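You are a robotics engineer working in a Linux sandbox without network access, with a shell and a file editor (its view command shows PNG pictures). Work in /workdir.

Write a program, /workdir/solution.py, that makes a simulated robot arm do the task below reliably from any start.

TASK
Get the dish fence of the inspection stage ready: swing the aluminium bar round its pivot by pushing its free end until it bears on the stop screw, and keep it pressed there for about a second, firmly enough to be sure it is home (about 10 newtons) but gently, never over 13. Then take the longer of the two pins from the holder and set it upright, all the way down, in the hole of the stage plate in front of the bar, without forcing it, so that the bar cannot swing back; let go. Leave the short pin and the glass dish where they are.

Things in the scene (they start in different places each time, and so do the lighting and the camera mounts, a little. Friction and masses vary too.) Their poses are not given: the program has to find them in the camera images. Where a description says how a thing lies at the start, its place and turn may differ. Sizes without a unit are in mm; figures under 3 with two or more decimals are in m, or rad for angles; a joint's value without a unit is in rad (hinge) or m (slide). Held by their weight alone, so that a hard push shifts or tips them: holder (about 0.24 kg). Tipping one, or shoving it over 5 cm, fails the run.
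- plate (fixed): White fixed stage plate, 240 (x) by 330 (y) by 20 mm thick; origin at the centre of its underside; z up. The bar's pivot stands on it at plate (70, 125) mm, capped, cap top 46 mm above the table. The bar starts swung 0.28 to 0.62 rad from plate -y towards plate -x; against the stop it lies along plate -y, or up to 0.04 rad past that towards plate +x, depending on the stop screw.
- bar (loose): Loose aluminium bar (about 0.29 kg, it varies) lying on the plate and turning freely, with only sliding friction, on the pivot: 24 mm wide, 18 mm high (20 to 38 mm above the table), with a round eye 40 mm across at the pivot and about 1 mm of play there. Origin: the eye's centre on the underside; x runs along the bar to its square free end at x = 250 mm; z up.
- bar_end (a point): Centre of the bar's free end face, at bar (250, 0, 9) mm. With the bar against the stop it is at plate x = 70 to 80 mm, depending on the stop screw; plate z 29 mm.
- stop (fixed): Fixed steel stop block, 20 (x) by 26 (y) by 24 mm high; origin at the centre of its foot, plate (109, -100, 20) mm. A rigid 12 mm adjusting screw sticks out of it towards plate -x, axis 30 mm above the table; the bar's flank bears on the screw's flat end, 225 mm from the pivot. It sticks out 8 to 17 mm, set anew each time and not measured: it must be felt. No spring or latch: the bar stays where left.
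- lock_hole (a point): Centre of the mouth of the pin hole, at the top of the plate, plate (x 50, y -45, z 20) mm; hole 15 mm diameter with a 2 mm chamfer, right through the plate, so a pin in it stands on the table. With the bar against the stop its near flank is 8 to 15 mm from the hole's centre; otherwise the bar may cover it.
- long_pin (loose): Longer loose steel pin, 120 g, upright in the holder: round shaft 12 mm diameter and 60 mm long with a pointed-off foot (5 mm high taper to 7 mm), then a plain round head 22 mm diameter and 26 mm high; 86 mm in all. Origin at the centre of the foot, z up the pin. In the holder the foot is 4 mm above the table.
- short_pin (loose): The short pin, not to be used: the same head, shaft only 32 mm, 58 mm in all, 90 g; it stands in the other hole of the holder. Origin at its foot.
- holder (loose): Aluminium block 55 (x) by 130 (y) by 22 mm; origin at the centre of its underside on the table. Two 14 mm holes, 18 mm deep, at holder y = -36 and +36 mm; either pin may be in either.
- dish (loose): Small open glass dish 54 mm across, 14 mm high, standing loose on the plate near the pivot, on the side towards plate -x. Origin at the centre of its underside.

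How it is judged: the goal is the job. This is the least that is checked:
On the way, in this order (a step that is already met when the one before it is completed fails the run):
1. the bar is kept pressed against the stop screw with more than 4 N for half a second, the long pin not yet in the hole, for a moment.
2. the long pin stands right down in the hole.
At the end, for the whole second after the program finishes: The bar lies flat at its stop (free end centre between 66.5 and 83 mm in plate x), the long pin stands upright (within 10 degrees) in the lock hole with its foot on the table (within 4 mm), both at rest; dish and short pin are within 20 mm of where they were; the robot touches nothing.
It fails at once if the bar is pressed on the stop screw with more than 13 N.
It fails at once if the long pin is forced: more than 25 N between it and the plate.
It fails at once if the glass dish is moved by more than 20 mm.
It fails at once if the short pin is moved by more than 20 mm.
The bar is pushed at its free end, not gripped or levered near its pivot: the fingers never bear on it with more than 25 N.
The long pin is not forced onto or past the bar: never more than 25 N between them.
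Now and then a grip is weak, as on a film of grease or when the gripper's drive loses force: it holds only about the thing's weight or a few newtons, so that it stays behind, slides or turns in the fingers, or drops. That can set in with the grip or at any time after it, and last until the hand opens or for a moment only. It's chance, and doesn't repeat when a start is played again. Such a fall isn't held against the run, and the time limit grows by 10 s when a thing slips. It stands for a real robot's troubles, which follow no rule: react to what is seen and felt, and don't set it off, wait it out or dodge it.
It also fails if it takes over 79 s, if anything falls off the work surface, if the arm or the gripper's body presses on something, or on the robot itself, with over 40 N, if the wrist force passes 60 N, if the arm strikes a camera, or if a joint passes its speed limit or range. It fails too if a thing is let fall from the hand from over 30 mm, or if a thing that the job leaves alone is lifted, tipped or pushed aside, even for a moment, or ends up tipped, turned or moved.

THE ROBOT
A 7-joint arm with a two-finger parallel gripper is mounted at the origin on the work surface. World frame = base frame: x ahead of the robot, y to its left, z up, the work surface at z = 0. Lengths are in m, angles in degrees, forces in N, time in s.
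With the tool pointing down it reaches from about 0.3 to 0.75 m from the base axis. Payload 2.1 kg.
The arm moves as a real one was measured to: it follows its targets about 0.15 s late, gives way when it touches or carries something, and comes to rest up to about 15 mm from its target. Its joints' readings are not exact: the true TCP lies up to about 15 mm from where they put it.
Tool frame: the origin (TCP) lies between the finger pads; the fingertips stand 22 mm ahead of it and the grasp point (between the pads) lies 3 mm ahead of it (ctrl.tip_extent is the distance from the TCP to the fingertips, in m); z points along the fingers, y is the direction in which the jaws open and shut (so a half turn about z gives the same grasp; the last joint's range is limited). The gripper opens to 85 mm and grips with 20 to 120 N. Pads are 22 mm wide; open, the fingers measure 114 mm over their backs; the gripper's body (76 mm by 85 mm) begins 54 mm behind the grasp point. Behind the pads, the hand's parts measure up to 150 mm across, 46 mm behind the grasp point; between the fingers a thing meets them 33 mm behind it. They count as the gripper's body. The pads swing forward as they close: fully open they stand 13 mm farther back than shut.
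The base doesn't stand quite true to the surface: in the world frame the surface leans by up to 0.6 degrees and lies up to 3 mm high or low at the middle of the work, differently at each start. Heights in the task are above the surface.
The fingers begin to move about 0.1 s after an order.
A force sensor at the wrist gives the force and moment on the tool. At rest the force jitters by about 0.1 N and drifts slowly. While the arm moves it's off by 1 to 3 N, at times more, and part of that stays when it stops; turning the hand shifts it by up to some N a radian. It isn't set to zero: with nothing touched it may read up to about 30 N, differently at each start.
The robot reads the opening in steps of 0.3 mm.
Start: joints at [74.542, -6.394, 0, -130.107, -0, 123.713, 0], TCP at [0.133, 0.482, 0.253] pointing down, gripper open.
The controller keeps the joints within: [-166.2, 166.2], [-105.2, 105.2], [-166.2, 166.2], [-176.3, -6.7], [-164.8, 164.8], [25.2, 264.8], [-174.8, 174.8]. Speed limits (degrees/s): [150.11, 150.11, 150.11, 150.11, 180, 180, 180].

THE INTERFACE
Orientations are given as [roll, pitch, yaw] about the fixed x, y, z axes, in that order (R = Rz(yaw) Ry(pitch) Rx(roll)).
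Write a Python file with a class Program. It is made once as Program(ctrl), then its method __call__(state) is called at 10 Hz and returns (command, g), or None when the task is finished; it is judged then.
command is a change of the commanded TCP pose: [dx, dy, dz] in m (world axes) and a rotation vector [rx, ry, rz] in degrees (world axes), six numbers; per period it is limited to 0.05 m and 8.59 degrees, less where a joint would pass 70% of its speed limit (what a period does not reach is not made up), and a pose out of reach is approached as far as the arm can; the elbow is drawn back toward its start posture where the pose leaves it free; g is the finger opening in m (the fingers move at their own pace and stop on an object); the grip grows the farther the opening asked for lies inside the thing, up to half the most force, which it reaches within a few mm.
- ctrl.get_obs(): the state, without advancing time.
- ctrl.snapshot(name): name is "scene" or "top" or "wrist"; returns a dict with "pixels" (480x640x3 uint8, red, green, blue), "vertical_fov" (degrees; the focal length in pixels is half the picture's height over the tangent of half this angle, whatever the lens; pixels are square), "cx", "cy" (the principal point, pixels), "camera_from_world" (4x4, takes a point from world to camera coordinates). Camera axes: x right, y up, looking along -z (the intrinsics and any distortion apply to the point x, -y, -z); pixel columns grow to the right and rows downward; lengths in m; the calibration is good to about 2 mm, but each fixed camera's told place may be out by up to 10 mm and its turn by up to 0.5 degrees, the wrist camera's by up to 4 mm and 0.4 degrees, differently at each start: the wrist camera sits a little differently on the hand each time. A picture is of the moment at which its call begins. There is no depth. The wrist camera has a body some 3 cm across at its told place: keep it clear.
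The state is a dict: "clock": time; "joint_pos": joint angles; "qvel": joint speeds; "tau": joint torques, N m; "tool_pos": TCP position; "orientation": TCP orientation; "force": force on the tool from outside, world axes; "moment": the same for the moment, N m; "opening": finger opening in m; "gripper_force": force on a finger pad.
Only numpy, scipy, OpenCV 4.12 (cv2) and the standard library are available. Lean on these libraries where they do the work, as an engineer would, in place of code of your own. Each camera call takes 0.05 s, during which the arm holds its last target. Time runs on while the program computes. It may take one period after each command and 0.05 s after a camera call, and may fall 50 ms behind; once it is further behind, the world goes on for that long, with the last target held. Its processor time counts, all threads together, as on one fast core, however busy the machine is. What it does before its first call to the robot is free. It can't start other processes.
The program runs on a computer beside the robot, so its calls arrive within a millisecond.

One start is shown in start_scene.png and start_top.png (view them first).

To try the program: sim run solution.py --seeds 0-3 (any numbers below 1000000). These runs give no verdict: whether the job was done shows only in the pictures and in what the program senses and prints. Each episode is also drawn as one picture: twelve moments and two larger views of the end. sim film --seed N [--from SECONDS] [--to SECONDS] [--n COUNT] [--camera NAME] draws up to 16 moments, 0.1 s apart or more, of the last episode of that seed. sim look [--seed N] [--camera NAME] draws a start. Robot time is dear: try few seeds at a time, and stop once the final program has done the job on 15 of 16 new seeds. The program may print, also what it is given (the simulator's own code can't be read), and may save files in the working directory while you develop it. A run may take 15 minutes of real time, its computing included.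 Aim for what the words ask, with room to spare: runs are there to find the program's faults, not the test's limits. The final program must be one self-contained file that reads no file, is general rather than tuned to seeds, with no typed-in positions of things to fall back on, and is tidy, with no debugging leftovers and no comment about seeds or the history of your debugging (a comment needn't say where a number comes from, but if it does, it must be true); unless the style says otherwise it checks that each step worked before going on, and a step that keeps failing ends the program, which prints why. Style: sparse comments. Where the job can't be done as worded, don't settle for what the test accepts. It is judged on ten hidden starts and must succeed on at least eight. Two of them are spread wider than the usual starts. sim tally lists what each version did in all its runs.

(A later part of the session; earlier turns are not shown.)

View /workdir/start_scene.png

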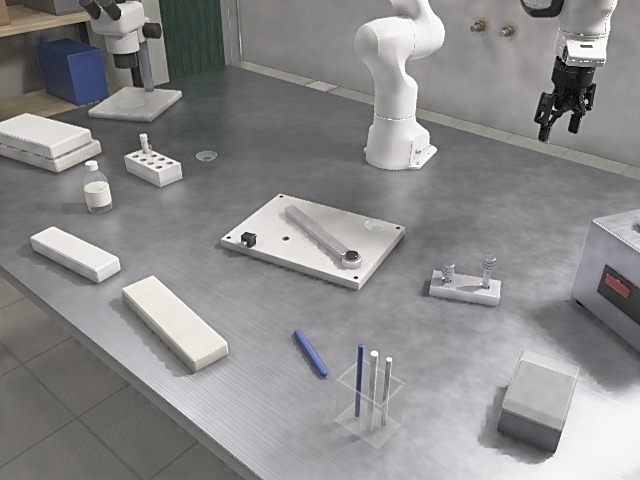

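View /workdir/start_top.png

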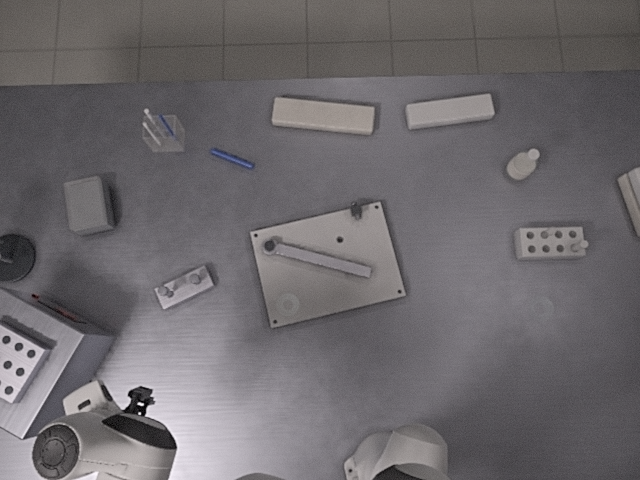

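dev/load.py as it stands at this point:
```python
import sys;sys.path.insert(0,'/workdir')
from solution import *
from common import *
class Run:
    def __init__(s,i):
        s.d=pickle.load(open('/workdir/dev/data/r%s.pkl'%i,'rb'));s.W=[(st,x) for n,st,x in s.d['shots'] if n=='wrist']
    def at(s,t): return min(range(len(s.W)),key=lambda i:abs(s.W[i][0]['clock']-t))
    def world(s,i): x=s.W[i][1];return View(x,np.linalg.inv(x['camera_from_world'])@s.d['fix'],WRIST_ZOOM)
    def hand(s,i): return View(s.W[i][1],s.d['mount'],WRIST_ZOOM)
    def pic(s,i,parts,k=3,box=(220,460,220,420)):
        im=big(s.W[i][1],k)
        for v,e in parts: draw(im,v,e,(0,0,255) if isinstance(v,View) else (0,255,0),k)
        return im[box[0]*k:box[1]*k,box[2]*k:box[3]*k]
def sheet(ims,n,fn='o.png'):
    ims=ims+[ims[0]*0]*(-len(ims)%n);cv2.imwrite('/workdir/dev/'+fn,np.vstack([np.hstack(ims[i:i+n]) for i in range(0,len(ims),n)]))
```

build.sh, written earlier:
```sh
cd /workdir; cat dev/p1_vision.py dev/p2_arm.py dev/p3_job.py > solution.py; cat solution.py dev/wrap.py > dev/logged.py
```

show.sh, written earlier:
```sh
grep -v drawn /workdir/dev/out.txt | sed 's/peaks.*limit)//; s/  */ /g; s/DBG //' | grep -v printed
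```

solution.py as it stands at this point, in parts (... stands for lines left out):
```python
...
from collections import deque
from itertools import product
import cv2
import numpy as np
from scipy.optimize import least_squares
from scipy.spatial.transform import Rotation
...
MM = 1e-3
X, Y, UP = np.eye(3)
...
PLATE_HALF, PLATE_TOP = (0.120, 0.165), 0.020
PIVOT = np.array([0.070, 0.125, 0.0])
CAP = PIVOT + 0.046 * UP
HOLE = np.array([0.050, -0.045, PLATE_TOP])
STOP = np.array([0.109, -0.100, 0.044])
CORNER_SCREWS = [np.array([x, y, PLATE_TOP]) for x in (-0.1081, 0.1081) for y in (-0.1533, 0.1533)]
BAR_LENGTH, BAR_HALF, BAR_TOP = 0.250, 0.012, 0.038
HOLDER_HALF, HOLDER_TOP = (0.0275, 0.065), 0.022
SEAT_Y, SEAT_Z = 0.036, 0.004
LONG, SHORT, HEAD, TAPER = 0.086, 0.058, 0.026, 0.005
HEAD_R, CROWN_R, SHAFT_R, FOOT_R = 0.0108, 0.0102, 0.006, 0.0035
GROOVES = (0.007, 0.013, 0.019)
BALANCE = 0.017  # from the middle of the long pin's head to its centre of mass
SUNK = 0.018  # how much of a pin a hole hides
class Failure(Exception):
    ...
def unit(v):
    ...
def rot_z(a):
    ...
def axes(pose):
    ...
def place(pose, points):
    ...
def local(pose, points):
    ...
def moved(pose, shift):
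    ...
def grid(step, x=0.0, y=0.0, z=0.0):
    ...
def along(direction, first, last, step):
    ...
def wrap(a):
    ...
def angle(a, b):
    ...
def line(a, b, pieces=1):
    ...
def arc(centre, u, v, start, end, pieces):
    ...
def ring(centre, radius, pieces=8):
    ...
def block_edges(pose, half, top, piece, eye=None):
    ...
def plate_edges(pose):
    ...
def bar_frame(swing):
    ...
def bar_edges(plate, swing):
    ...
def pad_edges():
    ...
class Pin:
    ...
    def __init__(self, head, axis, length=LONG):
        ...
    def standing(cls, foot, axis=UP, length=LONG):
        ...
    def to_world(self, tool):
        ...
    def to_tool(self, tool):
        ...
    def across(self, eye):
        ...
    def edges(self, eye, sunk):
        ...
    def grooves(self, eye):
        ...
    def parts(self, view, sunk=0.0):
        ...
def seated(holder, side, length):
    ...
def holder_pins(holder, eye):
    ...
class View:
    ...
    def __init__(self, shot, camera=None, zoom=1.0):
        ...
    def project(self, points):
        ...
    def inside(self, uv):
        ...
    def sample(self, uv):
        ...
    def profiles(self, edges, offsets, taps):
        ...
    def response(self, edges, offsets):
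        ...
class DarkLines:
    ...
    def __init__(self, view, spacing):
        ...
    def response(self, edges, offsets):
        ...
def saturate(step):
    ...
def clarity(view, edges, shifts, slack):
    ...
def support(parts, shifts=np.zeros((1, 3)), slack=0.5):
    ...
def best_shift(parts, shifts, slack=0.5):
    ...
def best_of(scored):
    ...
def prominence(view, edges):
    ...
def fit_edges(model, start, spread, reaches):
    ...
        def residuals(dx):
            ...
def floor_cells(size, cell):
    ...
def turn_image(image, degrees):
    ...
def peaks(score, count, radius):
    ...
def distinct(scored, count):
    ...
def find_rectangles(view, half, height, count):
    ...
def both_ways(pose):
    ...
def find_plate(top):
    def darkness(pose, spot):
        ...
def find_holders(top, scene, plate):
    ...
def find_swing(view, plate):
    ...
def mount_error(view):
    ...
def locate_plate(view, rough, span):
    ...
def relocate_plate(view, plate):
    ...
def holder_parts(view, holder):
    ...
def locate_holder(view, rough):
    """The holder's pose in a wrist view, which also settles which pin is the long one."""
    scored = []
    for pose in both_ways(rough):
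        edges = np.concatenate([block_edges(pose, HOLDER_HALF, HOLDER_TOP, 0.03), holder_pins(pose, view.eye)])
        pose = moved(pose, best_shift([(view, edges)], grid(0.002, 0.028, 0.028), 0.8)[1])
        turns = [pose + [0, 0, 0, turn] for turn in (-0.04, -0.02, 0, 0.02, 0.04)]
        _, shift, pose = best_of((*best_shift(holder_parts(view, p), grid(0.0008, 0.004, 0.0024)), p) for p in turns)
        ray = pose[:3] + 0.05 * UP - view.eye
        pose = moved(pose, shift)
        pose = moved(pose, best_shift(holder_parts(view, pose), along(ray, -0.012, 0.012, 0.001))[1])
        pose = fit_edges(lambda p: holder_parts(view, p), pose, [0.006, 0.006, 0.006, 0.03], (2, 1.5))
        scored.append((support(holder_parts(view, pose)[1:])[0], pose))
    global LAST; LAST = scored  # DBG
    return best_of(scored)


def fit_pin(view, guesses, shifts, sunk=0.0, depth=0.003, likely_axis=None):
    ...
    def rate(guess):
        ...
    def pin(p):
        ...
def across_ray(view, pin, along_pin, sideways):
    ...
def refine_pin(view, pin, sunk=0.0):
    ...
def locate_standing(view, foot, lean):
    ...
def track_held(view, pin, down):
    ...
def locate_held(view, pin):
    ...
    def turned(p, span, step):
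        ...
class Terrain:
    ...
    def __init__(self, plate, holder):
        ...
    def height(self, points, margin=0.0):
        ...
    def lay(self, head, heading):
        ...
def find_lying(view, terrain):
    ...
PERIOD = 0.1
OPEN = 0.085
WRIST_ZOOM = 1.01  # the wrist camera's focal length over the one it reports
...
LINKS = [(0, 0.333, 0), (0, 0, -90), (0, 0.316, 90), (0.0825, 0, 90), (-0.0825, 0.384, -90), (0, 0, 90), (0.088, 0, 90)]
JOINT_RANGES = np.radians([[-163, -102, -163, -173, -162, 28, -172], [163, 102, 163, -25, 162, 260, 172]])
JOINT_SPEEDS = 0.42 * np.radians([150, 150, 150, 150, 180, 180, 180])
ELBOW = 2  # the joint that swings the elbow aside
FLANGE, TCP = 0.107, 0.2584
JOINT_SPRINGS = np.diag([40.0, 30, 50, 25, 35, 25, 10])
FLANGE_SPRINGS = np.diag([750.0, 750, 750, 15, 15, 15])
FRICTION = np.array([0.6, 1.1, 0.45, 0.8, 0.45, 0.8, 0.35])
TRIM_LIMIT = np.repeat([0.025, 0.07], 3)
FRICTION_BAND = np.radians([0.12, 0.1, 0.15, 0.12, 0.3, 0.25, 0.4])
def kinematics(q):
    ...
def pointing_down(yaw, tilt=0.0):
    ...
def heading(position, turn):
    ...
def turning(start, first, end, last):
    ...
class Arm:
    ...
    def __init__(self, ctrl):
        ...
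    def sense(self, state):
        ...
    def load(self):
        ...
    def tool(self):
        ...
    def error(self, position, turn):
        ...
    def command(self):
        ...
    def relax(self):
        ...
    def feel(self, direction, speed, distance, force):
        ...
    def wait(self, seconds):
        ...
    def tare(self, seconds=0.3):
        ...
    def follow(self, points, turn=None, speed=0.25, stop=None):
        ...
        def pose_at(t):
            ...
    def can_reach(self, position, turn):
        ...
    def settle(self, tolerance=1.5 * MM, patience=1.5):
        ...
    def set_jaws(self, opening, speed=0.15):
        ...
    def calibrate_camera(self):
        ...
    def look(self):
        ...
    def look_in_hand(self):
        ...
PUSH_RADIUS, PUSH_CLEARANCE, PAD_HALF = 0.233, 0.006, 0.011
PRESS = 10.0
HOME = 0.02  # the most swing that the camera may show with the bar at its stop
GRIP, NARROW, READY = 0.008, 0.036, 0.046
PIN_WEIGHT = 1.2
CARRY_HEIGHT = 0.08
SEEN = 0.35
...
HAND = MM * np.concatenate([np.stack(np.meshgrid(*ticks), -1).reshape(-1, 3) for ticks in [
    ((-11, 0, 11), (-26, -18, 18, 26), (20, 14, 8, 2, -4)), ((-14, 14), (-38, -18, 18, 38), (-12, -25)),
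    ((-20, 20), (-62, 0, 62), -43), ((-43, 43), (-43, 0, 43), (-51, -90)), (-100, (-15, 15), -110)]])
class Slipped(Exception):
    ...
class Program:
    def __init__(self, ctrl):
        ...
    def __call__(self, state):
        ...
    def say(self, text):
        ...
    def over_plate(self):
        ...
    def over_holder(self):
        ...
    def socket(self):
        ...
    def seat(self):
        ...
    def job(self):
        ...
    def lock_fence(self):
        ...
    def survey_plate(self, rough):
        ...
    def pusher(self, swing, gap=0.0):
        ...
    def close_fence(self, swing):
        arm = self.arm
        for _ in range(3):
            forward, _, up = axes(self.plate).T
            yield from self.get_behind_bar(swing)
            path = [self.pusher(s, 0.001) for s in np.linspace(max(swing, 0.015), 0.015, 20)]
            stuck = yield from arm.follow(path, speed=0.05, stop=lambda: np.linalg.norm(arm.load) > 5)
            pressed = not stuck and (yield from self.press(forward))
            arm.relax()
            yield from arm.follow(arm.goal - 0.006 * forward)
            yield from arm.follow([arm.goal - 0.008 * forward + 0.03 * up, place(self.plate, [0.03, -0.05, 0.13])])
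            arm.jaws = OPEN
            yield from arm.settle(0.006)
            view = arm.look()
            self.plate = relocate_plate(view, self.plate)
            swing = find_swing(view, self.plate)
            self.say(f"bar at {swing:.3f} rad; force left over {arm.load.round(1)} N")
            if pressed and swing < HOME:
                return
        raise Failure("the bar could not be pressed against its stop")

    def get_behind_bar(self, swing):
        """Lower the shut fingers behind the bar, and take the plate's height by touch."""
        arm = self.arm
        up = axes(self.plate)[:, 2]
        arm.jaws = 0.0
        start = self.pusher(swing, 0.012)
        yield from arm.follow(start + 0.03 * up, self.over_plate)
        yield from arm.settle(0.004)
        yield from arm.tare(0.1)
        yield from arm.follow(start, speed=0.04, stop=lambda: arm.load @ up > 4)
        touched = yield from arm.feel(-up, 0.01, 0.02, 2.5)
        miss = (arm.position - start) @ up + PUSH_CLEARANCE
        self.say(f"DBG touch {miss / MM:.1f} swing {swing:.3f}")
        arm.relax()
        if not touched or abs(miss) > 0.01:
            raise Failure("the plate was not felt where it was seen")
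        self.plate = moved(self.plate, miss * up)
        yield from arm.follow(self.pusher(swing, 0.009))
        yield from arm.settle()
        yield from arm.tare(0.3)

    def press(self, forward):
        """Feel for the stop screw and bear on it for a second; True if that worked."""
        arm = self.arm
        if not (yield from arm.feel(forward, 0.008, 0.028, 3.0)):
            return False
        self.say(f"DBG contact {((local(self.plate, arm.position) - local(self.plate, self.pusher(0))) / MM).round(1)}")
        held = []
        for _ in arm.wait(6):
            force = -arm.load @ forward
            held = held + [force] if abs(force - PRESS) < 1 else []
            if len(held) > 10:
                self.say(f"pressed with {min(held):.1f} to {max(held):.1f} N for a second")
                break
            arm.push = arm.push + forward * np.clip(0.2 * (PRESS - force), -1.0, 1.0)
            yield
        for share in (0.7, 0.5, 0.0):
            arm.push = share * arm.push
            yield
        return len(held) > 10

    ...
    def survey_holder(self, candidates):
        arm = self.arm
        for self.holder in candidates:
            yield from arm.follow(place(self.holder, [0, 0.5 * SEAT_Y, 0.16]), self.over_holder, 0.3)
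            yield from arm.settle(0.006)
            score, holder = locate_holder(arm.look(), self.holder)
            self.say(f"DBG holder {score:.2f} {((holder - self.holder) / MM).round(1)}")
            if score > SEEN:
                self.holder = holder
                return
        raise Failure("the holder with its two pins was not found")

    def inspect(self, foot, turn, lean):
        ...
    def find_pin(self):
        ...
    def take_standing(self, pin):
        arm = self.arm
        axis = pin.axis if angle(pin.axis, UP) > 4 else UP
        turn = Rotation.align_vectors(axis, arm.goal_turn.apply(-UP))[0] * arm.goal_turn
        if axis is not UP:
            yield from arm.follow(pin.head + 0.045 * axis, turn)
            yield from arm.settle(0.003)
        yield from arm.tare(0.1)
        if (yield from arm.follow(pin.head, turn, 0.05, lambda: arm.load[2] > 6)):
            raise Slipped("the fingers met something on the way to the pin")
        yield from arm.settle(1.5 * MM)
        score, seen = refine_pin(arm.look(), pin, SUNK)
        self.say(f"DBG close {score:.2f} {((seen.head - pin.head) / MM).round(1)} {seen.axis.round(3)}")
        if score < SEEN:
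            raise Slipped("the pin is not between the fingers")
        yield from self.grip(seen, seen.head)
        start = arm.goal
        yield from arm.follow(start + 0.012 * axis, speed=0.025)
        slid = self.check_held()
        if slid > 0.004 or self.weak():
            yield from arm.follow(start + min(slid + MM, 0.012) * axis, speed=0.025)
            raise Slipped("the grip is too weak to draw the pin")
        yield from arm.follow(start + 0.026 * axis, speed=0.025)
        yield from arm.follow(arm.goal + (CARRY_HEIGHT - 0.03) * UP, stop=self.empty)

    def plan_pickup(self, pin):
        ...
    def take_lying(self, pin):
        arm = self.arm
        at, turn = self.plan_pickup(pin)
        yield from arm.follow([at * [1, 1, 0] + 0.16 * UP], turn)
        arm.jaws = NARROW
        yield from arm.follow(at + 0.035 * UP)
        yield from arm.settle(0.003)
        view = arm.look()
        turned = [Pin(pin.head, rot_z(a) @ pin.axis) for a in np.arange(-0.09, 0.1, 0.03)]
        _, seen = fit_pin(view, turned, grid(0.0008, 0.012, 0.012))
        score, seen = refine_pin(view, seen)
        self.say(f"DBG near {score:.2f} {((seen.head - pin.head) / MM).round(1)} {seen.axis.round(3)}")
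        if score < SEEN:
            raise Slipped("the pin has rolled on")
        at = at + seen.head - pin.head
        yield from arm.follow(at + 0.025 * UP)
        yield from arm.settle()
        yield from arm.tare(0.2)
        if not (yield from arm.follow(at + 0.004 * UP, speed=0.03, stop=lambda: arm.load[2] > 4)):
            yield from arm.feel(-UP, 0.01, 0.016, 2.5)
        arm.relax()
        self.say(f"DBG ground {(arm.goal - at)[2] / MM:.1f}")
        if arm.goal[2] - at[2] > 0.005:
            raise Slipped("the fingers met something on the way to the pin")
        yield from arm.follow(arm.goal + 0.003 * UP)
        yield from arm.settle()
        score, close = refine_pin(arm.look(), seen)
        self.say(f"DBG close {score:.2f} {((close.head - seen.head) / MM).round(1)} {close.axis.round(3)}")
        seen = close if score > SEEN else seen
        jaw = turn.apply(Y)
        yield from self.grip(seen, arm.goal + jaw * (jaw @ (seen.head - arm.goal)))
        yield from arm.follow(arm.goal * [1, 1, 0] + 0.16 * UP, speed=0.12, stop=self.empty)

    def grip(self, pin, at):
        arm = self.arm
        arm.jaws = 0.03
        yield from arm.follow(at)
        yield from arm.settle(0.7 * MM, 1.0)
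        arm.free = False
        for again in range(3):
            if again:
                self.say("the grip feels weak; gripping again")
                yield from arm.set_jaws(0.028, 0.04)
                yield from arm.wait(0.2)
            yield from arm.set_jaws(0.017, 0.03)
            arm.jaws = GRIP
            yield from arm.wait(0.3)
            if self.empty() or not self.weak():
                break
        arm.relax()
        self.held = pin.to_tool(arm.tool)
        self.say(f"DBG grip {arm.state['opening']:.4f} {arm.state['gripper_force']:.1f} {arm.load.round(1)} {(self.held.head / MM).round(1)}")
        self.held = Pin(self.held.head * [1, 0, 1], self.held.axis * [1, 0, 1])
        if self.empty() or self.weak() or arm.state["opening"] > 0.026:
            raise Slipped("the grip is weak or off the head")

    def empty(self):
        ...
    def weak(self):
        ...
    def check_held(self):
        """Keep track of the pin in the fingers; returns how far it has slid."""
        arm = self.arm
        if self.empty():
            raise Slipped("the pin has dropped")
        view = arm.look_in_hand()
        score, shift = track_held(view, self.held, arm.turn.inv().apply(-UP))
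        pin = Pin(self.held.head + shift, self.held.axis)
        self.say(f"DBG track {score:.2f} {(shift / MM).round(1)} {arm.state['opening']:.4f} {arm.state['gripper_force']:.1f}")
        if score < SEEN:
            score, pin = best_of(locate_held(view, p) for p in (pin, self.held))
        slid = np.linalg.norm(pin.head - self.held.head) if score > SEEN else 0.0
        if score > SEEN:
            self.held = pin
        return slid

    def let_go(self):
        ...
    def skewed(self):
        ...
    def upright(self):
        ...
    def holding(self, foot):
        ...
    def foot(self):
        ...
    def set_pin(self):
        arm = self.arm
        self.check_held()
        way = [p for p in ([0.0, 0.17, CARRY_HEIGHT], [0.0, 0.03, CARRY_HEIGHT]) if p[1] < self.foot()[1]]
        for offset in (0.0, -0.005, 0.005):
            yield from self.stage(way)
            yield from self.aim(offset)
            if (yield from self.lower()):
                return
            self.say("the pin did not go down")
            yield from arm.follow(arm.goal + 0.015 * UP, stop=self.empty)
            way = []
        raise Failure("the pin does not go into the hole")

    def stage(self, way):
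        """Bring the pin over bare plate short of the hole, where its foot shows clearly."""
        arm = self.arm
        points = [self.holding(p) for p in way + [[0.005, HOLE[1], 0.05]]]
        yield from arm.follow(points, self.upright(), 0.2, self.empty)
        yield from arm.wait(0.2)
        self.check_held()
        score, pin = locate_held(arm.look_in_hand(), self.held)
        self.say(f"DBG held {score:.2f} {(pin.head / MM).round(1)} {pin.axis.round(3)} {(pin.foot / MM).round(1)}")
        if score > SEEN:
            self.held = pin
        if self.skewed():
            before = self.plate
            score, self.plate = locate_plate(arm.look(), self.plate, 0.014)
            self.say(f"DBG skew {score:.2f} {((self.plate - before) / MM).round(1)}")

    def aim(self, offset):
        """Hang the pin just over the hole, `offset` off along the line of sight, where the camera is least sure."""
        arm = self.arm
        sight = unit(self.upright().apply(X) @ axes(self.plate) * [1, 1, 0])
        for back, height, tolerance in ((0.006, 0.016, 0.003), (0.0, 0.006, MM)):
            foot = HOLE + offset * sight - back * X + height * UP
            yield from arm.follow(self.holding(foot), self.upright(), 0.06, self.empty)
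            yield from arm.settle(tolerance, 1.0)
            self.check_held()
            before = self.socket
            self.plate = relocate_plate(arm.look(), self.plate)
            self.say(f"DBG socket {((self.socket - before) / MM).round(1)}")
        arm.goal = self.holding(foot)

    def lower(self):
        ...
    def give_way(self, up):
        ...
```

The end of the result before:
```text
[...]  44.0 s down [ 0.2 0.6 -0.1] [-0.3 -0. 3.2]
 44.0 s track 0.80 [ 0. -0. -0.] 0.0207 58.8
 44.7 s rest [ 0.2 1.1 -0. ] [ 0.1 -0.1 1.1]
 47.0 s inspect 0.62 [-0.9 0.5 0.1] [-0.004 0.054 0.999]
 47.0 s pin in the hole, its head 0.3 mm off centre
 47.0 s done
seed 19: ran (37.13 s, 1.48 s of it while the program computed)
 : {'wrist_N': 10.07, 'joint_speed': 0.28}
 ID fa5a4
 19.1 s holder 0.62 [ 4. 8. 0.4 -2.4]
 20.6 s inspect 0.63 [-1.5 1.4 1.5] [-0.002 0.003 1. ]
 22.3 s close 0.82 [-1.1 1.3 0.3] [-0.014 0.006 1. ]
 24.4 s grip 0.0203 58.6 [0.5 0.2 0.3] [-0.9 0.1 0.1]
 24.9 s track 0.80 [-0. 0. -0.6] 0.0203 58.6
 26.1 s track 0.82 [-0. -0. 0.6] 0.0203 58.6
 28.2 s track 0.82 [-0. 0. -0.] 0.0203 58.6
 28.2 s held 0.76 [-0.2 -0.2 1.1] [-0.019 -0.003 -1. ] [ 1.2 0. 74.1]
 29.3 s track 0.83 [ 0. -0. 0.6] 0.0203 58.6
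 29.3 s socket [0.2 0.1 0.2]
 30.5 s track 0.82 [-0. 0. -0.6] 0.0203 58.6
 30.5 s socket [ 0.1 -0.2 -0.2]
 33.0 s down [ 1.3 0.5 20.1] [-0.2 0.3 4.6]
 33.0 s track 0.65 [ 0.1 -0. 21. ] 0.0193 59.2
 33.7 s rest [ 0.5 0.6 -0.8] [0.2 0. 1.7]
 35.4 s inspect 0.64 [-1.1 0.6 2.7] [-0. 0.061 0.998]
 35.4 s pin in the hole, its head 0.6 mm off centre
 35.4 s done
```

```bash
cd /workdir/dev; python3 - <<'E'
import re
s=open('p1_vision.py').read()
s=s.replace("HOLDER_HALF, HOLDER_TOP = (0.0275, 0.065), 0.022","HOLDER_HALF, HOLDER_TOP = (0.027, 0.0645), 0.022  # its top face, inside the bevel")
s=s.replace("    global LAST; LAST = scored  # DBG\n","")
open('p1_vision.py','w').write(s)
s=open('p3_job.py').read()
s=s.replace("np.linspace(max(swing, 0.015), 0.015, 20)","np.linspace(max(swing, 0.022), 0.022, 20)").replace("0.008, 0.028, 3.0","0.008, 0.032, 3.0")
s=s.replace('''        if not touched or abs(miss) > 0.01:
            raise Failure("the plate was not felt where it was seen")
        self.plate = moved(self.plate, miss * up)
''','''        on_plate = abs(local(self.plate, start)[0]) < PLATE_HALF[0]
        if touched and abs(miss) < 0.01:
            self.plate = moved(self.plate, miss * up)
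        elif touched or on_plate:
            raise Failure("the plate was not felt where it was seen")
''')
s=s.replace('''        self.check_held()
        way = [p for''','''        self.check_held()
        sag = self.holder[2] + CARRY_HEIGHT - self.held.to_world(arm.tool).foot[2]
        if sag > 0.008:
            yield from arm.follow(arm.position + sag * UP, stop=self.empty)
        way = [p for''')
s=s.replace("            before = self.plate\n","").replace("            before = self.socket\n","")
s=s.replace("            score, self.plate = locate_plate(arm.look(), self.plate, 0.014)","            _, self.plate = locate_plate(arm.look(), self.plate, 0.014)")
s=s.replace('''self.say(f"bar at {swing:.3f} rad; force left over {arm.load.round(1)} N")''','''self.say(f"the bar lies at {swing:.3f} rad")''')
s=s.replace('''        slid = np.linalg.norm(pin.head - self.held.head) if score > SEEN else 0.0
        if score > SEEN:
            self.held = pin
        return slid
''','''        if score < SEEN:
            return 0.0
        slid = np.linalg.norm(pin.head - self.held.head)
        if slid > 0.003:
            self.say(f"the pin has slid {slid / MM:.0f} mm in the fingers")
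        self.held = pin
        return slid
''')
open('p3_dbg.py','w').write(s)
open('p3_job.py','w').write(re.sub(r'.*DBG.*\n','',s))
E
sh build.sh; cat p2_arm.py p3_job.py; python3 -m pyflakes ../solution.py; awk 'length>120' ../solution.py; wc -l ../solution.py
```

```bash
cd /workdir/dev; cat > t16.py <<'E'
from load import *
for f in sorted(glob.glob('data/g*.pkl')):
    d=pickle.load(open(f,'rb'));top,sc=View(d['top']),View(d['scene']);p=find_plate(top);H=find_holders(top,sc,p)
    print(p[[0,1,3]],H[0][[0,1,3]],local(p,H[0][:3])[:2])
E
python3 t16.py
```

```text


# ---------------------------------------------------------------- the arm

PERIOD = 0.1
OPEN = 0.085
WRIST_ZOOM = 1.01  # the wrist camera's focal length over the one it reports

# Link length, offset and twist of each joint, and a spring-and-friction model of how the arm gives way.
LINKS = [(0, 0.333, 0), (0, 0, -90), (0, 0.316, 90), (0.0825, 0, 90), (-0.0825, 0.384, -90), (0, 0, 90), (0.088, 0, 90)]
JOINT_RANGES = np.radians([[-163, -102, -163, -173, -162, 28, -172], [163, 102, 163, -25, 162, 260, 172]])
JOINT_SPEEDS = 0.42 * np.radians([150, 150, 150, 150, 180, 180, 180])
ELBOW = 2  # the joint that swings the elbow aside
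FLANGE, TCP = 0.107, 0.2584
JOINT_SPRINGS = np.diag([40.0, 30, 50, 25, 35, 25, 10])
FLANGE_SPRINGS = np.diag([750.0, 750, 750, 15, 15, 15])
FRICTION = np.array([0.6, 1.1, 0.45, 0.8, 0.45, 0.8, 0.35])
TRIM_LIMIT = np.repeat([0.025, 0.07], 3)
FRICTION_BAND = np.radians([0.12, 0.1, 0.15, 0.12, 0.3, 0.25, 0.4])


def kinematics(q):
    """The tool's pose and the Jacobians of the TCP and of the flange, for joint angles in radians."""
    frame, origins, spins = np.eye(4), [], []
    for (length, offset, twist), turn in zip(LINKS, q):
        c, s = np.cos(np.radians(twist)), np.sin(np.radians(twist))
        link = np.array([[1, 0, 0, length], [0, c, -s, -s * offset], [0, s, c, c * offset], [0, 0, 0, 1]])
        link[:3, :3] = link[:3, :3] @ rot_z(turn)
        frame = frame @ link
        origins.append(frame[:3, 3].copy())
        spins.append(frame[:3, 2].copy())
    jacobians = [np.hstack([np.cross(spins, origins[-1] + ahead * spins[-1] - origins), spins]).T
                 for ahead in (TCP, FLANGE)]
    frame[:3, 3] += TCP * spins[-1]
    return frame, *jacobians


def pointing_down(yaw, tilt=0.0):
    """The tool's turn; a tilt swings the fingers towards the camera's side."""
    return Rotation.from_euler("xyz", [np.pi, tilt, yaw])


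def heading(position, turn):
    """The tool's yaw, counted so that going from one to another keeps the last joint within its range."""
    bearing = np.arctan2(position[1], position[0])
    jaw = turn.apply(Y)
    return bearing + wrap(np.arctan2(jaw[0], -jaw[1]) - bearing)


def turning(start, first, end, last):
    """The whole angle, and the turn at each share of the way, between two tool poses."""
    yaw = (heading(end, last) - heading(start, first)) * UP
    rest = (first.inv() * Rotation.from_rotvec(-yaw) * last).as_rotvec()
    return (np.linalg.norm([yaw, rest]),
            lambda share: Rotation.from_rotvec(share * yaw) * first * Rotation.from_rotvec(share * rest))


class Arm:
    """Steers the measured tool pose to a goal. Motions are generators that yield once a period."""

    def __init__(self, ctrl):
        self.ctrl = ctrl
        self.sense(ctrl.get_obs())
        self.goal, self.goal_turn = self.position.copy(), self.turn
        self.sent, self.sent_turn = self.goal.copy(), self.turn
        self.history = deque([(self.goal.copy(), self.turn)] * 3, maxlen=3)
        self.trim, self.drive = np.zeros(6), np.zeros(7)
        self.free = True
        self.push = np.zeros(3)
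        self.jaws = OPEN
        self.zero = self.force.copy()
        self.camera_fix = np.eye(4)
        self.mount = None

    def sense(self, state):
        self.state = state
        self.position = np.array(state["tool_pos"])
        self.turn = Rotation.from_euler("xyz", state["orientation"], degrees=True)
        self.force = np.array(state["force"])

    @property
    def load(self):
        return self.force - self.zero

    @property
    def tool(self):
        tool = np.eye(4)
        tool[:3, :3], tool[:3, 3] = self.turn.as_matrix(), self.position
        return tool

    def error(self, position, turn):
        return np.r_[position - self.position, (turn * self.turn.inv()).as_rotvec()]

    def command(self):
        """The goal, offset by what it takes to beat the joints' friction and to exert the force `push`."""
        _, tcp, flange = kinematics(np.radians(self.state["joint_pos"]))
        give = tcp @ np.linalg.inv(JOINT_SPRINGS + flange.T @ FLANGE_SPRINGS @ flange)
        if self.free:
            older, old = self.error(*self.history[0]), self.error(*self.history[1])
            pace = np.linalg.norm((old - older) / np.repeat([0.005, 0.015], 3))
            self.trim += 0.15 / (1 + pace ** 2) * (0.75 * old + 0.25 * older)
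            self.trim = np.clip(self.trim, -TRIM_LIMIT, TRIM_LIMIT)
            self.drive = np.tanh(np.linalg.pinv(tcp) @ self.error(self.goal, self.goal_turn) / FRICTION_BAND)
        self.history.append((self.goal.copy(), self.goal_turn))
        offset = self.trim + give @ (FRICTION * self.drive + tcp[:3].T @ self.push)
        target, target_turn = self.goal + offset[:3], Rotation.from_rotvec(offset[3:]) * self.goal_turn
        step = np.r_[target - self.sent, (target_turn * self.sent_turn.inv()).as_rotvec(degrees=True)]
        self.sent, self.sent_turn = target, target_turn
        return step, self.jaws

    def relax(self):
        """Stop pushing, and go on from where the tool really is."""
        self.goal, self.push, self.free = self.position.copy(), np.zeros(3), True
        self.history.extend([(self.goal.copy(), self.goal_turn)] * 3)

    def feel(self, direction, speed, distance, force):
        """Creep along until something resists with the given force; False if nothing does."""
        trims = deque([self.trim.copy()], maxlen=5)
        for _ in self.wait(distance / speed):
            self.goal = self.goal + direction * speed * PERIOD
            yield
            trims.append(self.trim.copy())
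            if -self.load @ direction > force:
                self.trim, self.free = trims[0], False
                return True
        return False

    def wait(self, seconds):
        for _ in range(round(seconds / PERIOD)):
            yield

    def tare(self, seconds=0.3):
        readings = []
        for _ in self.wait(seconds):
            yield
            readings.append(self.force)
        self.zero = np.mean(readings, axis=0)

    def follow(self, points, turn=None, speed=0.25, stop=None):
        """Move smoothly through the points, slowing where a joint would race; True if stop() cut it short."""
        points = np.vstack([self.goal, points])
        way = np.r_[0, np.cumsum(np.linalg.norm(np.diff(points, axis=0), axis=1) + 1e-9)]
        spin, turn_at = turning(points[0], self.goal_turn, points[-1], self.goal_turn if turn is None else turn)
        seconds = max(way[-1] / speed, np.sqrt(way[-1] / 0.15), spin / 0.8, np.sqrt(spin))

        def pose_at(t):
            share = t * t * (3 - 2 * t)
            return np.array([np.interp(share * way[-1], way, column) for column in points.T]), turn_at(share)

        t, q = 0.0, np.radians(self.state["joint_pos"])
        while t < 1 - 1e-9:
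            dt = min(1 - t, 1 / (int(seconds / PERIOD) + 1))
            position, next_turn = pose_at(t + dt)
            twist = np.r_[position - self.goal, (next_turn * self.goal_turn.inv()).as_rotvec()]
            dq = np.linalg.pinv(kinematics(q)[1]) @ twist
            slowing = np.clip(np.abs(dq / PERIOD / JOINT_SPEEDS).max(), 1, 8)
            t, q = t + dt / slowing, q + dq / slowing
            self.goal, self.goal_turn = pose_at(t)
            yield
            if stop and stop():
                return True
        return False

    def can_reach(self, position, turn):
        """Whether the joints stay within their ranges and clear of singular postures on the straight way to a pose."""
        q = np.radians(self.state["joint_pos"])
        _, turn_at = turning(self.goal, self.goal_turn, position, turn)
        for share in np.minimum(np.arange(1, 36) / 30, 1):
            tool, jacobian, _ = kinematics(q)
            miss = np.r_[self.goal + share * (position - self.goal) - tool[:3, 3],
                         Rotation.from_matrix(turn_at(share).as_matrix() @ tool[:3, :3].T).as_rotvec()]
            inverse = np.linalg.pinv(jacobian, 0.01)
            q = q + inverse @ miss - 0.1 * q[ELBOW] * (np.eye(7) - inverse @ jacobian)[ELBOW]
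            q = np.clip(q, *JOINT_RANGES)
            if np.linalg.svd(jacobian, compute_uv=False)[-1] < 0.04:
                return False
        return np.linalg.norm(miss[:3]) < 0.002 and np.linalg.norm(miss[3:]) < 0.01

    def settle(self, tolerance=1.5 * MM, patience=1.5):
        for _ in self.wait(patience):
            before = self.position
            yield
            if (np.linalg.norm(self.goal - self.position) < tolerance and np.linalg.norm(self.position - before) < MM
                    and (self.goal_turn * self.turn.inv()).magnitude() < 0.012):
                return
        if np.linalg.norm(self.goal - self.position) > 0.015:
            raise Failure(f"the arm does not get to {self.goal.round(3)}")

    def set_jaws(self, opening, speed=0.15):
        self.jaws = self.state["opening"]
        while self.jaws != opening:
            self.jaws = float(np.clip(opening, self.jaws - speed * PERIOD, self.jaws + speed * PERIOD))
            yield

    def calibrate_camera(self):
        """Measure where the wrist camera sits from how the open pads appear in it."""
        self.sense(self.ctrl.get_obs())
        shot = self.ctrl.snapshot("wrist")
        told = np.linalg.inv(shot["camera_from_world"] @ self.tool)
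        score, error = mount_error(View(shot, told, WRIST_ZOOM))
        if score < 0.6:
            raise Failure("the wrist camera does not show the pads")
        self.camera_fix[:3, 3] = -error @ told[:3, :3]
        self.mount = told @ self.camera_fix

    def look(self):
        shot = self.ctrl.snapshot("wrist")
        return View(shot, np.linalg.inv(shot["camera_from_world"]) @ self.camera_fix, WRIST_ZOOM)

    def look_in_hand(self):
        return View(self.ctrl.snapshot("wrist"), self.mount, WRIST_ZOOM)


# ---------------------------------------------------------------- the job

PUSH_RADIUS, PUSH_CLEARANCE, PAD_HALF = 0.233, 0.006, 0.011
PRESS = 10.0
HOME = 0.02  # the most swing that the camera may show with the bar at its stop
GRIP, NARROW, READY = 0.008, 0.036, 0.046
PIN_WEIGHT = 1.2
CARRY_HEIGHT = 0.08
SEEN = 0.35
# Points on the outside of the hand, in the tool frame: pads, fingers, knuckles, body, camera.
HAND = MM * np.concatenate([np.stack(np.meshgrid(*ticks), -1).reshape(-1, 3) for ticks in [
    ((-11, 0, 11), (-26, -18, 18, 26), (20, 14, 8, 2, -4)), ((-14, 14), (-38, -18, 18, 38), (-12, -25)),
    ((-20, 20), (-62, 0, 62), -43), ((-43, 43), (-43, 0, 43), (-51, -90)), (-100, (-15, 15), -110)]])


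class Slipped(Exception):
    """The pin is not, or no longer, properly in the fingers."""


class Program:
    def __init__(self, ctrl):
        self.ctrl = ctrl
        self.arm = Arm(ctrl)
        self.steps = self.job()
        self.plate = self.holder = self.held = None

    def __call__(self, state):
        self.arm.sense(state)
        try:
            next(self.steps)
        except StopIteration:
            return None
        except Failure as failure:
            self.say(f"giving up: {failure}")
            return None
        return self.arm.command()

    def say(self, text):
        print(f"{self.arm.state['clock']:5.1f} s  {text}")

    @property
    def over_plate(self):
        return Rotation.from_matrix(axes(self.plate)) * pointing_down(0)

    @property
    def over_holder(self):
        return pointing_down((self.holder[3] + np.pi / 2) % np.pi - np.pi / 2)

    @property
    def socket(self):
        return place(self.plate, HOLE * [1, 1, 0])

    @property
    def seat(self):
        return seated(self.holder, 1, LONG).foot

    def job(self):
        top, scene = View(self.ctrl.snapshot("top")), View(self.ctrl.snapshot("scene"))
        rough = find_plate(top)
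        holders = find_holders(top, scene, rough)
        yield
        swing = yield from self.survey_plate(rough)
        yield from self.close_fence(swing)
        yield from self.survey_holder([moved(h, self.plate[:3] - rough[:3]) for h in holders[:3]])
        yield from self.lock_fence()

    def lock_fence(self):
        pin = yield from self.inspect(self.seat, self.over_holder, 0.055)
        surveyed = self.plate
        for _ in range(5):
            try:
                pin = pin or (yield from self.find_pin())
                yield from (self.take_standing if angle(pin.axis, UP) < 25 else self.take_lying)(pin)
                yield from self.set_pin()
            except Slipped as slip:
                self.say(f"{slip}; trying again")
            yield from self.let_go()
            self.plate = surveyed
            pin = yield from self.find_pin()
            view = self.arm.look()
            if np.hypot(*(pin.foot - self.socket)[:2]) < 0.01 and angle(pin.axis, UP) < 25:
                self.plate = relocate_plate(view, self.plate)
                off_centre = np.hypot(*(local(self.plate, pin.head) - HOLE)[:2])
                self.say(f"pin in the hole, its head {off_centre / MM:.1f} mm off centre")
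                if off_centre < 0.006:
                    if find_swing(view, self.plate) > HOME:
                        raise Failure("the bar has left its stop")
                    self.say("done")
                    return
        raise Failure("the pin could not be set upright in the hole")

    # ---- the bar

    def survey_plate(self, rough):
        arm = self.arm
        yield from arm.follow(place(rough, [0.0, -0.03, 0.2]), pointing_down(rough[3]), 0.3)
        yield from arm.settle(0.006)
        arm.calibrate_camera()
        view = arm.look()
        score, self.plate = locate_plate(view, np.r_[rough, 0, 0], 0.04)
        if score < 0.6:
            raise Failure("the plate is not where it was seen from above")
        return find_swing(view, self.plate)

    def pusher(self, swing, gap=0.0):
        """Where the TCP is when the shut fingers stand `gap` behind the bar's free end."""
        behind = BAR_HALF + PAD_HALF * np.cos(swing) + 0.008 * abs(np.sin(swing)) + gap
        height = PLATE_TOP + PUSH_CLEARANCE + self.ctrl.tip_extent
        return place(self.plate, place(bar_frame(swing), [PUSH_RADIUS, -behind, height]))

    def close_fence(self, swing):
        arm = self.arm
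        for _ in range(3):
            forward, _, up = axes(self.plate).T
            yield from self.get_behind_bar(swing)
            path = [self.pusher(s, 0.001) for s in np.linspace(max(swing, 0.022), 0.022, 20)]
            stuck = yield from arm.follow(path, speed=0.05, stop=lambda: np.linalg.norm(arm.load) > 5)
            pressed = not stuck and (yield from self.press(forward))
            arm.relax()
            yield from arm.follow(arm.goal - 0.006 * forward)
            yield from arm.follow([arm.goal - 0.008 * forward + 0.03 * up, place(self.plate, [0.03, -0.05, 0.13])])
            arm.jaws = OPEN
            yield from arm.settle(0.006)
            view = arm.look()
            self.plate = relocate_plate(view, self.plate)
            swing = find_swing(view, self.plate)
            self.say(f"the bar lies at {swing:.3f} rad")
            if pressed and swing < HOME:
                return
        raise Failure("the bar could not be pressed against its stop")

    def get_behind_bar(self, swing):
        """Lower the shut fingers behind the bar, and take the plate's height by touch."""
        arm = self.arm
        up = axes(self.plate)[:, 2]
        arm.jaws = 0.0
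        start = self.pusher(swing, 0.012)
        yield from arm.follow(start + 0.03 * up, self.over_plate)
        yield from arm.settle(0.004)
        yield from arm.tare(0.1)
        yield from arm.follow(start, speed=0.04, stop=lambda: arm.load @ up > 4)
        touched = yield from arm.feel(-up, 0.01, 0.02, 2.5)
        miss = (arm.position - start) @ up + PUSH_CLEARANCE
        arm.relax()
        on_plate = abs(local(self.plate, start)[0]) < PLATE_HALF[0]
        if touched and abs(miss) < 0.01:
            self.plate = moved(self.plate, miss * up)
        elif touched or on_plate:
            raise Failure("the plate was not felt where it was seen")
        yield from arm.follow(self.pusher(swing, 0.009))
        yield from arm.settle()
        yield from arm.tare(0.3)

    def press(self, forward):
        """Feel for the stop screw and bear on it for a second; True if that worked."""
        arm = self.arm
        if not (yield from arm.feel(forward, 0.008, 0.032, 3.0)):
            return False
        held = []
        for _ in arm.wait(6):
            force = -arm.load @ forward
            held = held + [force] if abs(force - PRESS) < 1 else []
            if len(held) > 10:
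                self.say(f"pressed with {min(held):.1f} to {max(held):.1f} N for a second")
                break
            arm.push = arm.push + forward * np.clip(0.2 * (PRESS - force), -1.0, 1.0)
            yield
        for share in (0.7, 0.5, 0.0):
            arm.push = share * arm.push
            yield
        return len(held) > 10

    # ---- taking the pin

    def survey_holder(self, candidates):
        arm = self.arm
        for self.holder in candidates:
            yield from arm.follow(place(self.holder, [0, 0.5 * SEAT_Y, 0.16]), self.over_holder, 0.3)
            yield from arm.settle(0.006)
            score, holder = locate_holder(arm.look(), self.holder)
            if score > SEEN:
                self.holder = holder
                return
        raise Failure("the holder with its two pins was not found")

    def inspect(self, foot, turn, lean):
        """The pin if it stands in the hole whose bottom is at `foot`."""
        arm = self.arm
        yield from arm.follow(Pin.standing(foot).head + 0.05 * UP, turn)
        arm.jaws = READY
        yield from arm.settle(0.004)
        score, pin = locate_standing(arm.look(), foot, lean)
        return pin if score > SEEN else None

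    def find_pin(self):
        """Look for the pin where the hand lost or left it, then farther afield."""
        arm = self.arm
        here = arm.goal * [1, 1, 0]
        for foot, turn in ((self.socket, self.over_plate), (self.seat, self.over_holder)):
            if np.hypot(*(foot - here)[:2]) < 0.07 and (pin := (yield from self.inspect(foot, turn, 0.22))):
                return pin
        arm.jaws = OPEN
        for offset in ((0.04, 0), (0.16, 0), (0.04, -0.2), (-0.1, 0), (0.04, 0.2)):
            spot = here + [*offset, 0.19]
            spot[:2] *= np.clip(np.hypot(*spot[:2]), 0.35, 0.7) / np.hypot(*spot[:2])
            yield from arm.follow([arm.goal * [1, 1, 0] + max(arm.goal[2], 0.13) * UP, spot], pointing_down(0))
            yield from arm.settle(0.006)
            score, pin = find_lying(arm.look(), Terrain(self.plate, self.holder))
            if score > 0.55:
                return pin
        raise Failure("the pin is nowhere to be seen")

    def take_standing(self, pin):
        arm = self.arm
        axis = pin.axis if angle(pin.axis, UP) > 4 else UP
        turn = Rotation.align_vectors(axis, arm.goal_turn.apply(-UP))[0] * arm.goal_turn
        if axis is not UP:
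            yield from arm.follow(pin.head + 0.045 * axis, turn)
            yield from arm.settle(0.003)
        yield from arm.tare(0.1)
        if (yield from arm.follow(pin.head, turn, 0.05, lambda: arm.load[2] > 6)):
            raise Slipped("the fingers met something on the way to the pin")
        yield from arm.settle(1.5 * MM)
        score, seen = refine_pin(arm.look(), pin, SUNK)
        if score < SEEN:
            raise Slipped("the pin is not between the fingers")
        yield from self.grip(seen, seen.head)
        start = arm.goal
        yield from arm.follow(start + 0.012 * axis, speed=0.025)
        slid = self.check_held()
        if slid > 0.004 or self.weak():
            yield from arm.follow(start + min(slid + MM, 0.012) * axis, speed=0.025)
            raise Slipped("the grip is too weak to draw the pin")
        yield from arm.follow(start + 0.026 * axis, speed=0.025)
        yield from arm.follow(arm.goal + (CARRY_HEIGHT - 0.03) * UP, stop=self.empty)

    def plan_pickup(self, pin):
        """A grip on a lying pin's head with the hand tilted, so that tilting it back stands the pin up."""
        terrain = Terrain(self.plate, self.holder)
        yaw, rise = np.arctan2(pin.axis[1], pin.axis[0]), np.arcsin(pin.axis[2])
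        for margin, skew, ahead, twist in product((0.004, 0.0), np.radians([42, 50, 35, 58]),
                                                  (0.01, 0.003, 0.016), (0, 0.12, -0.12)):
            turn = pointing_down(yaw + twist, np.pi / 2 - skew - rise)
            hand = turn.apply(HAND)
            at = pin.head - turn.apply([0.0, 0.0, ahead])
            at[2] = pin.head[2] - HEAD_R + 0.003 - hand[:, 2].min()
            room = (at + hand)[:, 2] - terrain.height(at + hand, margin)
            if (room > np.where(HAND[:, 2] > -0.01, -0.002, 0.006)).all() and self.arm.can_reach(at, turn):
                return at, turn
        raise Failure("the pin lies where the hand cannot get at it")

    def take_lying(self, pin):
        arm = self.arm
        at, turn = self.plan_pickup(pin)
        yield from arm.follow([at * [1, 1, 0] + 0.16 * UP], turn)
        arm.jaws = NARROW
        yield from arm.follow(at + 0.035 * UP)
        yield from arm.settle(0.003)
        view = arm.look()
        turned = [Pin(pin.head, rot_z(a) @ pin.axis) for a in np.arange(-0.09, 0.1, 0.03)]
        _, seen = fit_pin(view, turned, grid(0.0008, 0.012, 0.012))
        score, seen = refine_pin(view, seen)
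        if score < SEEN:
            raise Slipped("the pin has rolled on")
        at = at + seen.head - pin.head
        yield from arm.follow(at + 0.025 * UP)
        yield from arm.settle()
        yield from arm.tare(0.2)
        if not (yield from arm.follow(at + 0.004 * UP, speed=0.03, stop=lambda: arm.load[2] > 4)):
            yield from arm.feel(-UP, 0.01, 0.016, 2.5)
        arm.relax()
        if arm.goal[2] - at[2] > 0.005:
            raise Slipped("the fingers met something on the way to the pin")
        yield from arm.follow(arm.goal + 0.003 * UP)
        yield from arm.settle()
        score, close = refine_pin(arm.look(), seen)
        seen = close if score > SEEN else seen
        jaw = turn.apply(Y)
        yield from self.grip(seen, arm.goal + jaw * (jaw @ (seen.head - arm.goal)))
        yield from arm.follow(arm.goal * [1, 1, 0] + 0.16 * UP, speed=0.12, stop=self.empty)

    def grip(self, pin, at):
        arm = self.arm
        arm.jaws = 0.03
        yield from arm.follow(at)
        yield from arm.settle(0.7 * MM, 1.0)
        arm.free = False
        for again in range(3):
            if again:
                self.say("the grip feels weak; gripping again")
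                yield from arm.set_jaws(0.028, 0.04)
                yield from arm.wait(0.2)
            yield from arm.set_jaws(0.017, 0.03)
            arm.jaws = GRIP
            yield from arm.wait(0.3)
            if self.empty() or not self.weak():
                break
        arm.relax()
        self.held = pin.to_tool(arm.tool)
        self.held = Pin(self.held.head * [1, 0, 1], self.held.axis * [1, 0, 1])
        if self.empty() or self.weak() or arm.state["opening"] > 0.026:
            raise Slipped("the grip is weak or off the head")

    def empty(self):
        return self.arm.state["opening"] < 0.017

    def weak(self):
        return self.arm.state["gripper_force"] < 30

    def check_held(self):
        """Keep track of the pin in the fingers; returns how far it has slid."""
        arm = self.arm
        if self.empty():
            raise Slipped("the pin has dropped")
        view = arm.look_in_hand()
        score, shift = track_held(view, self.held, arm.turn.inv().apply(-UP))
        pin = Pin(self.held.head + shift, self.held.axis)
        if score < SEEN:
            score, pin = best_of(locate_held(view, p) for p in (pin, self.held))
        if score < SEEN:
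            return 0.0
        slid = np.linalg.norm(pin.head - self.held.head)
        if slid > 0.003:
            self.say(f"the pin has slid {slid / MM:.0f} mm in the fingers")
        self.held = pin
        return slid

    def let_go(self):
        arm = self.arm
        yield from arm.wait(0.1)
        arm.free = False
        yield from arm.set_jaws(max(0.028, arm.state["opening"]), 0.03)
        yield from arm.set_jaws(READY if arm.turn.apply(-UP)[2] > 0.95 else NARROW)
        yield from arm.wait(0.1)
        arm.relax()
        yield from arm.follow(arm.goal + max(0.0, self.plate[2] + 0.123 - arm.goal[2]) * UP, speed=0.08)

    # ---- setting the pin

    def skewed(self):
        return angle(self.held.axis, -UP) > 20

    def upright(self):
        """The tool's turn that holds the pin upright. A tilted hand comes from the side, where the wrist is free."""
        turn = self.over_plate
        if self.skewed():
            turn = Rotation.from_rotvec(-1.4 * UP) * turn
        return Rotation.align_vectors(axes(self.plate)[:, 2], turn.apply(self.held.axis))[0] * turn

    def holding(self, foot):
        """Where the TCP is when the upright pin's foot is at a point given in the plate's frame."""
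        return place(self.plate, foot) - self.upright().apply(self.held.foot)

    def foot(self):
        return local(self.plate, self.held.to_world(self.arm.tool).foot)

    def set_pin(self):
        arm = self.arm
        self.check_held()
        sag = self.holder[2] + CARRY_HEIGHT - self.held.to_world(arm.tool).foot[2]
        if sag > 0.008:
            yield from arm.follow(arm.position + sag * UP, stop=self.empty)
        way = [p for p in ([0.0, 0.17, CARRY_HEIGHT], [0.0, 0.03, CARRY_HEIGHT]) if p[1] < self.foot()[1]]
        for offset in (0.0, -0.005, 0.005):
            yield from self.stage(way)
            yield from self.aim(offset)
            if (yield from self.lower()):
                return
            self.say("the pin did not go down")
            yield from arm.follow(arm.goal + 0.015 * UP, stop=self.empty)
            way = []
        raise Failure("the pin does not go into the hole")

    def stage(self, way):
        """Bring the pin over bare plate short of the hole, where its foot shows clearly."""
        arm = self.arm
        points = [self.holding(p) for p in way + [[0.005, HOLE[1], 0.05]]]
        yield from arm.follow(points, self.upright(), 0.2, self.empty)
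        yield from arm.wait(0.2)
        self.check_held()
        score, pin = locate_held(arm.look_in_hand(), self.held)
        if score > SEEN:
            self.held = pin
        if self.skewed():
            _, self.plate = locate_plate(arm.look(), self.plate, 0.014)

    def aim(self, offset):
        """Hang the pin just over the hole, `offset` off along the line of sight, where the camera is least sure."""
        arm = self.arm
        sight = unit(self.upright().apply(X) @ axes(self.plate) * [1, 1, 0])
        for back, height, tolerance in ((0.006, 0.016, 0.003), (0.0, 0.006, MM)):
            foot = HOLE + offset * sight - back * X + height * UP
            yield from arm.follow(self.holding(foot), self.upright(), 0.06, self.empty)
            yield from arm.settle(tolerance, 1.0)
            self.check_held()
            self.plate = relocate_plate(arm.look(), self.plate)
        arm.goal = self.holding(foot)

    def lower(self):
        """Lower the pin until it stands on something, and take the load off it; True if it is right down."""
        arm = self.arm
        up = axes(self.plate)[:, 2]
        yield from arm.tare(0.3)
        resisted = 0
        for _ in arm.wait(7):
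            force, height = arm.load @ up, self.foot()[2]
            resisted += force > 3
            if resisted > (0 if height < 0.008 else 12) or height < -0.007 or self.empty():
                break
            self.give_way(up)
            arm.goal = arm.goal - up * np.clip(0.4 * (5 - force), -1.0, 1.2 if height > 0.007 else 0.7) * MM
            yield
        arm.relax()
        self.check_held()
        if self.foot()[2] > 0.008:
            return False
        for _ in arm.wait(0.7):
            self.give_way(up)
            arm.goal = arm.goal + up * np.clip(0.15 * (arm.load @ up - PIN_WEIGHT), -0.2, 0.5) * MM
            yield
        return True

    def give_way(self, up):
        """Move off the wall of the hole if the pin touches it."""
        side = self.arm.load - (self.arm.load @ up) * up
        if np.linalg.norm(side) > 0.6:
            self.arm.goal = self.arm.goal + 0.35 * MM * unit(side)
1208 ../solution.py
```

```text
[ 0.53 -0.03  0.25] [ 0.46  0.3  -0.34] [0.01 0.34]
[ 0.56  0.06 -0.28] [ 0.46  0.37 -0.32] [-0.18  0.27]
[ 0.56 -0.09  0.05] [0.55 0.3  3.02] [0.01 0.39]
[ 0.52 -0.02 -0.23] [0.54 0.44 3.13] [-0.09  0.45]
[ 0.52  0.12 -0.13] [0.4  0.42 0.13] [-0.16  0.28]
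[ 0.56 -0.07 -0.24] [0.48 0.26 2.93] [-0.15  0.3 ]
[ 0.52 -0.07 -0.07] [0.37 0.32 3.5 ] [-0.17  0.38]
[ 0.59  0.11 -0.13] [ 0.48  0.39 -0.43] [-0.15  0.26]
[0.53 0.12 0.16] [0.5  0.42 3.26] [0.01 0.31]
[ 0.48 -0.12  0.15] [ 0.43  0.29 -0.22] [0.01 0.4 ]
[ 0.44 -0.04 -0.26] [0.36 0.3  3.8 ] [-0.17  0.3 ]
[ 0.49 -0.1  -0.2 ] [0.45 0.33 0.03] [-0.12  0.41]
[ 0.6  -0.05 -0.18] [0.58 0.36 3.23] [-0.1  0.4]
[ 0.61  0.11 -0.14] [0.47 0.49 3.47] [-0.18  0.35]
[ 0.48 -0.01 -0.25] [ 0.35  0.33 -0.03] [-0.21  0.29]
[0.53 0.05 0.21] [0.42 0.32 3.35] [-0.05  0.28]
[ 0.56 -0.09 -0.08] [ 0.48  0.38 -0.08] [-0.12  0.46]
[ 0.52 -0.12 -0.08] [0.41 0.39 3.19] [-0.16  0.5 ]
[ 0.6   0.06 -0.24] [0.39 0.27 3.13] [-0.25  0.16]
[ 0.57  0.12 -0.24] [ 0.42  0.43 -0.33] [-0.22  0.26]
[0.59 0.05 0.01] [ 0.37  0.42 -0.15] [-0.21  0.37]
[ 0.55 -0.05 -0.23] [0.41 0.43 2.82] [-0.25  0.43]
[ 0.52 -0.15  0.08] [0.46 0.39 2.74] [-0.02  0.54]
[ 0.5  -0.07 -0.23] [ 0.41  0.47 -0.04] [-0.2   0.51]
```

```bash
cd /workdir/dev; python3 - <<'E'
import re
s=open('p3_dbg.py').read()
s=s.replace('''        way = [p for p in ([0.0, 0.17, CARRY_HEIGHT], [0.0, 0.03, CARRY_HEIGHT]) if p[1] < self.foot()[1]]
''','''        x, y, _ = self.foot()
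        round_dish = [((-0.13, 0.21), x < -0.13 and 0.1 < y < 0.25), ((0.0, 0.18), y > 0.1), ((0.0, 0.03), y > 0.03)]
        way = [[*corner, CARRY_HEIGHT] for corner, needed in round_dish if needed]
''')
s=s.replace('''        if score < SEEN:
            return 0.0
''','''        if score < SEEN:
            if arm.state["gripper_force"] < 1:
                raise Slipped("the pin has dropped")
            return 0.0
''')
s=s.replace('''        for self.holder in candidates:
            yield from arm.follow(place(self.holder, [0, 0.5 * SEAT_Y, 0.16]), self.over_holder, 0.3)
            yield from arm.settle(0.006)
            score, holder = locate_holder(arm.look(), self.holder)
''','''        for rough in candidates:
            self.holder = rough
            yield from arm.follow(place(rough, [0, 0.5 * SEAT_Y, 0.16]), self.over_holder, 0.3)
            yield from arm.settle(0.006)
            score, self.holder = locate_holder(arm.look(), rough)
''').replace("                self.holder = holder\n","").replace("(holder - self.holder)","(self.holder - rough)")
s=s.replace('''        self.held = pin.to_tool(arm.tool)
''','''        held = pin.to_tool(arm.tool)
''').replace("Pin(self.held.head * [1, 0, 1], self.held.axis * [1, 0, 1])","Pin(held.head * [1, 0, 1], held.axis * [1, 0, 1])").replace("{arm.load.round(1)} {(self.held.head / MM).round(1)}","{arm.load.round(1)} {(held.head / MM).round(1)}")
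s=s.replace("SEEN = 0.35","SEEN = 0.35  # the least match that counts as seeing a pin")
open('p3_dbg.py','w').write(s)
open('p3_job.py','w').write(re.sub(r'.*DBG.*\n','',s))
E
sh build.sh; cat p1_vision.py p2_arm.py p3_dbg.py wrap.py > logged.py; cd ..; sim run solution.py --seeds 100-107 > dev/out.txt; sh dev/show.sh
```

```text
seed 100: ran (38.75 s, 1.7 s of it while the program computed)
 : {'wrist_N': 10.09, 'joint_speed': 0.27}
 14.6 s pressed with 9.2 to 9.9 N for a second
 16.5 s the bar lies at -0.011 rad
 37.1 s pin in the hole, its head 0.7 mm off centre
 37.1 s done
seed 101: ran (36.95 s, 1.8 s of it while the program computed)
 : {'wrist_N': 10.6, 'joint_speed': 0.31}
 13.9 s pressed with 9.1 to 10.2 N for a second
 15.8 s the bar lies at 0.004 rad
 35.3 s pin in the hole, its head 0.7 mm off centre
 35.3 s done
seed 102: ran (36.49 s, 1.74 s of it while the program computed)
 : {'wrist_N': 10.42, 'joint_speed': 0.25}
 13.3 s pressed with 9.1 to 10.3 N for a second
 15.4 s the bar lies at -0.002 rad
 34.8 s pin in the hole, its head 0.7 mm off centre
 34.8 s done
seed 103: ran (39.87 s, 1.62 s of it while the program computed)
 : {'wrist_N': 9.87, 'joint_speed': 0.33}
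 15.0 s pressed with 9.2 to 9.9 N for a second
 17.2 s the bar lies at -0.008 rad
 38.2 s pin in the hole, its head 1.1 mm off centre
 38.2 s done
seed 104: ran (36.79 s, 1.64 s of it while the program computed)
 : {'wrist_N': 9.94, 'joint_speed': 0.31}
 13.6 s pressed with 9.2 to 10.0 N for a second
 15.4 s the bar lies at -0.011 rad
 35.1 s pin in the hole, its head 1.2 mm off centre
 35.1 s done
seed 105: ran (37.33 s, 1.57 s of it while the program computed)
 : {'wrist_N': 10.02, 'joint_speed': 0.29}
 14.8 s pressed with 9.0 to 10.0 N for a second
 16.8 s the bar lies at -0.011 rad
 35.7 s pin in the hole, its head 1.8 mm off centre
 35.7 s done
seed 106: ran (38.08 s, 1.43 s of it while the program computed)
 : {'wrist_N': 10.77, 'joint_speed': 0.33}
 14.2 s pressed with 9.1 to 10.0 N for a second
 16.2 s the bar lies at -0.023 rad
 36.4 s pin in the hole, its head 1.3 mm off centre
 36.4 s done
seed 107: ran (38.08 s, 1.43 s of it while the program computed)
 : {'wrist_N': 10.15, 'joint_speed': 0.27}
 15.7 s pressed with 9.0 to 10.0 N for a second
 17.9 s the bar lies at -0.032 rad
 36.4 s pin in the hole, its head 0.4 mm off centre
 36.4 s done
8 run
```

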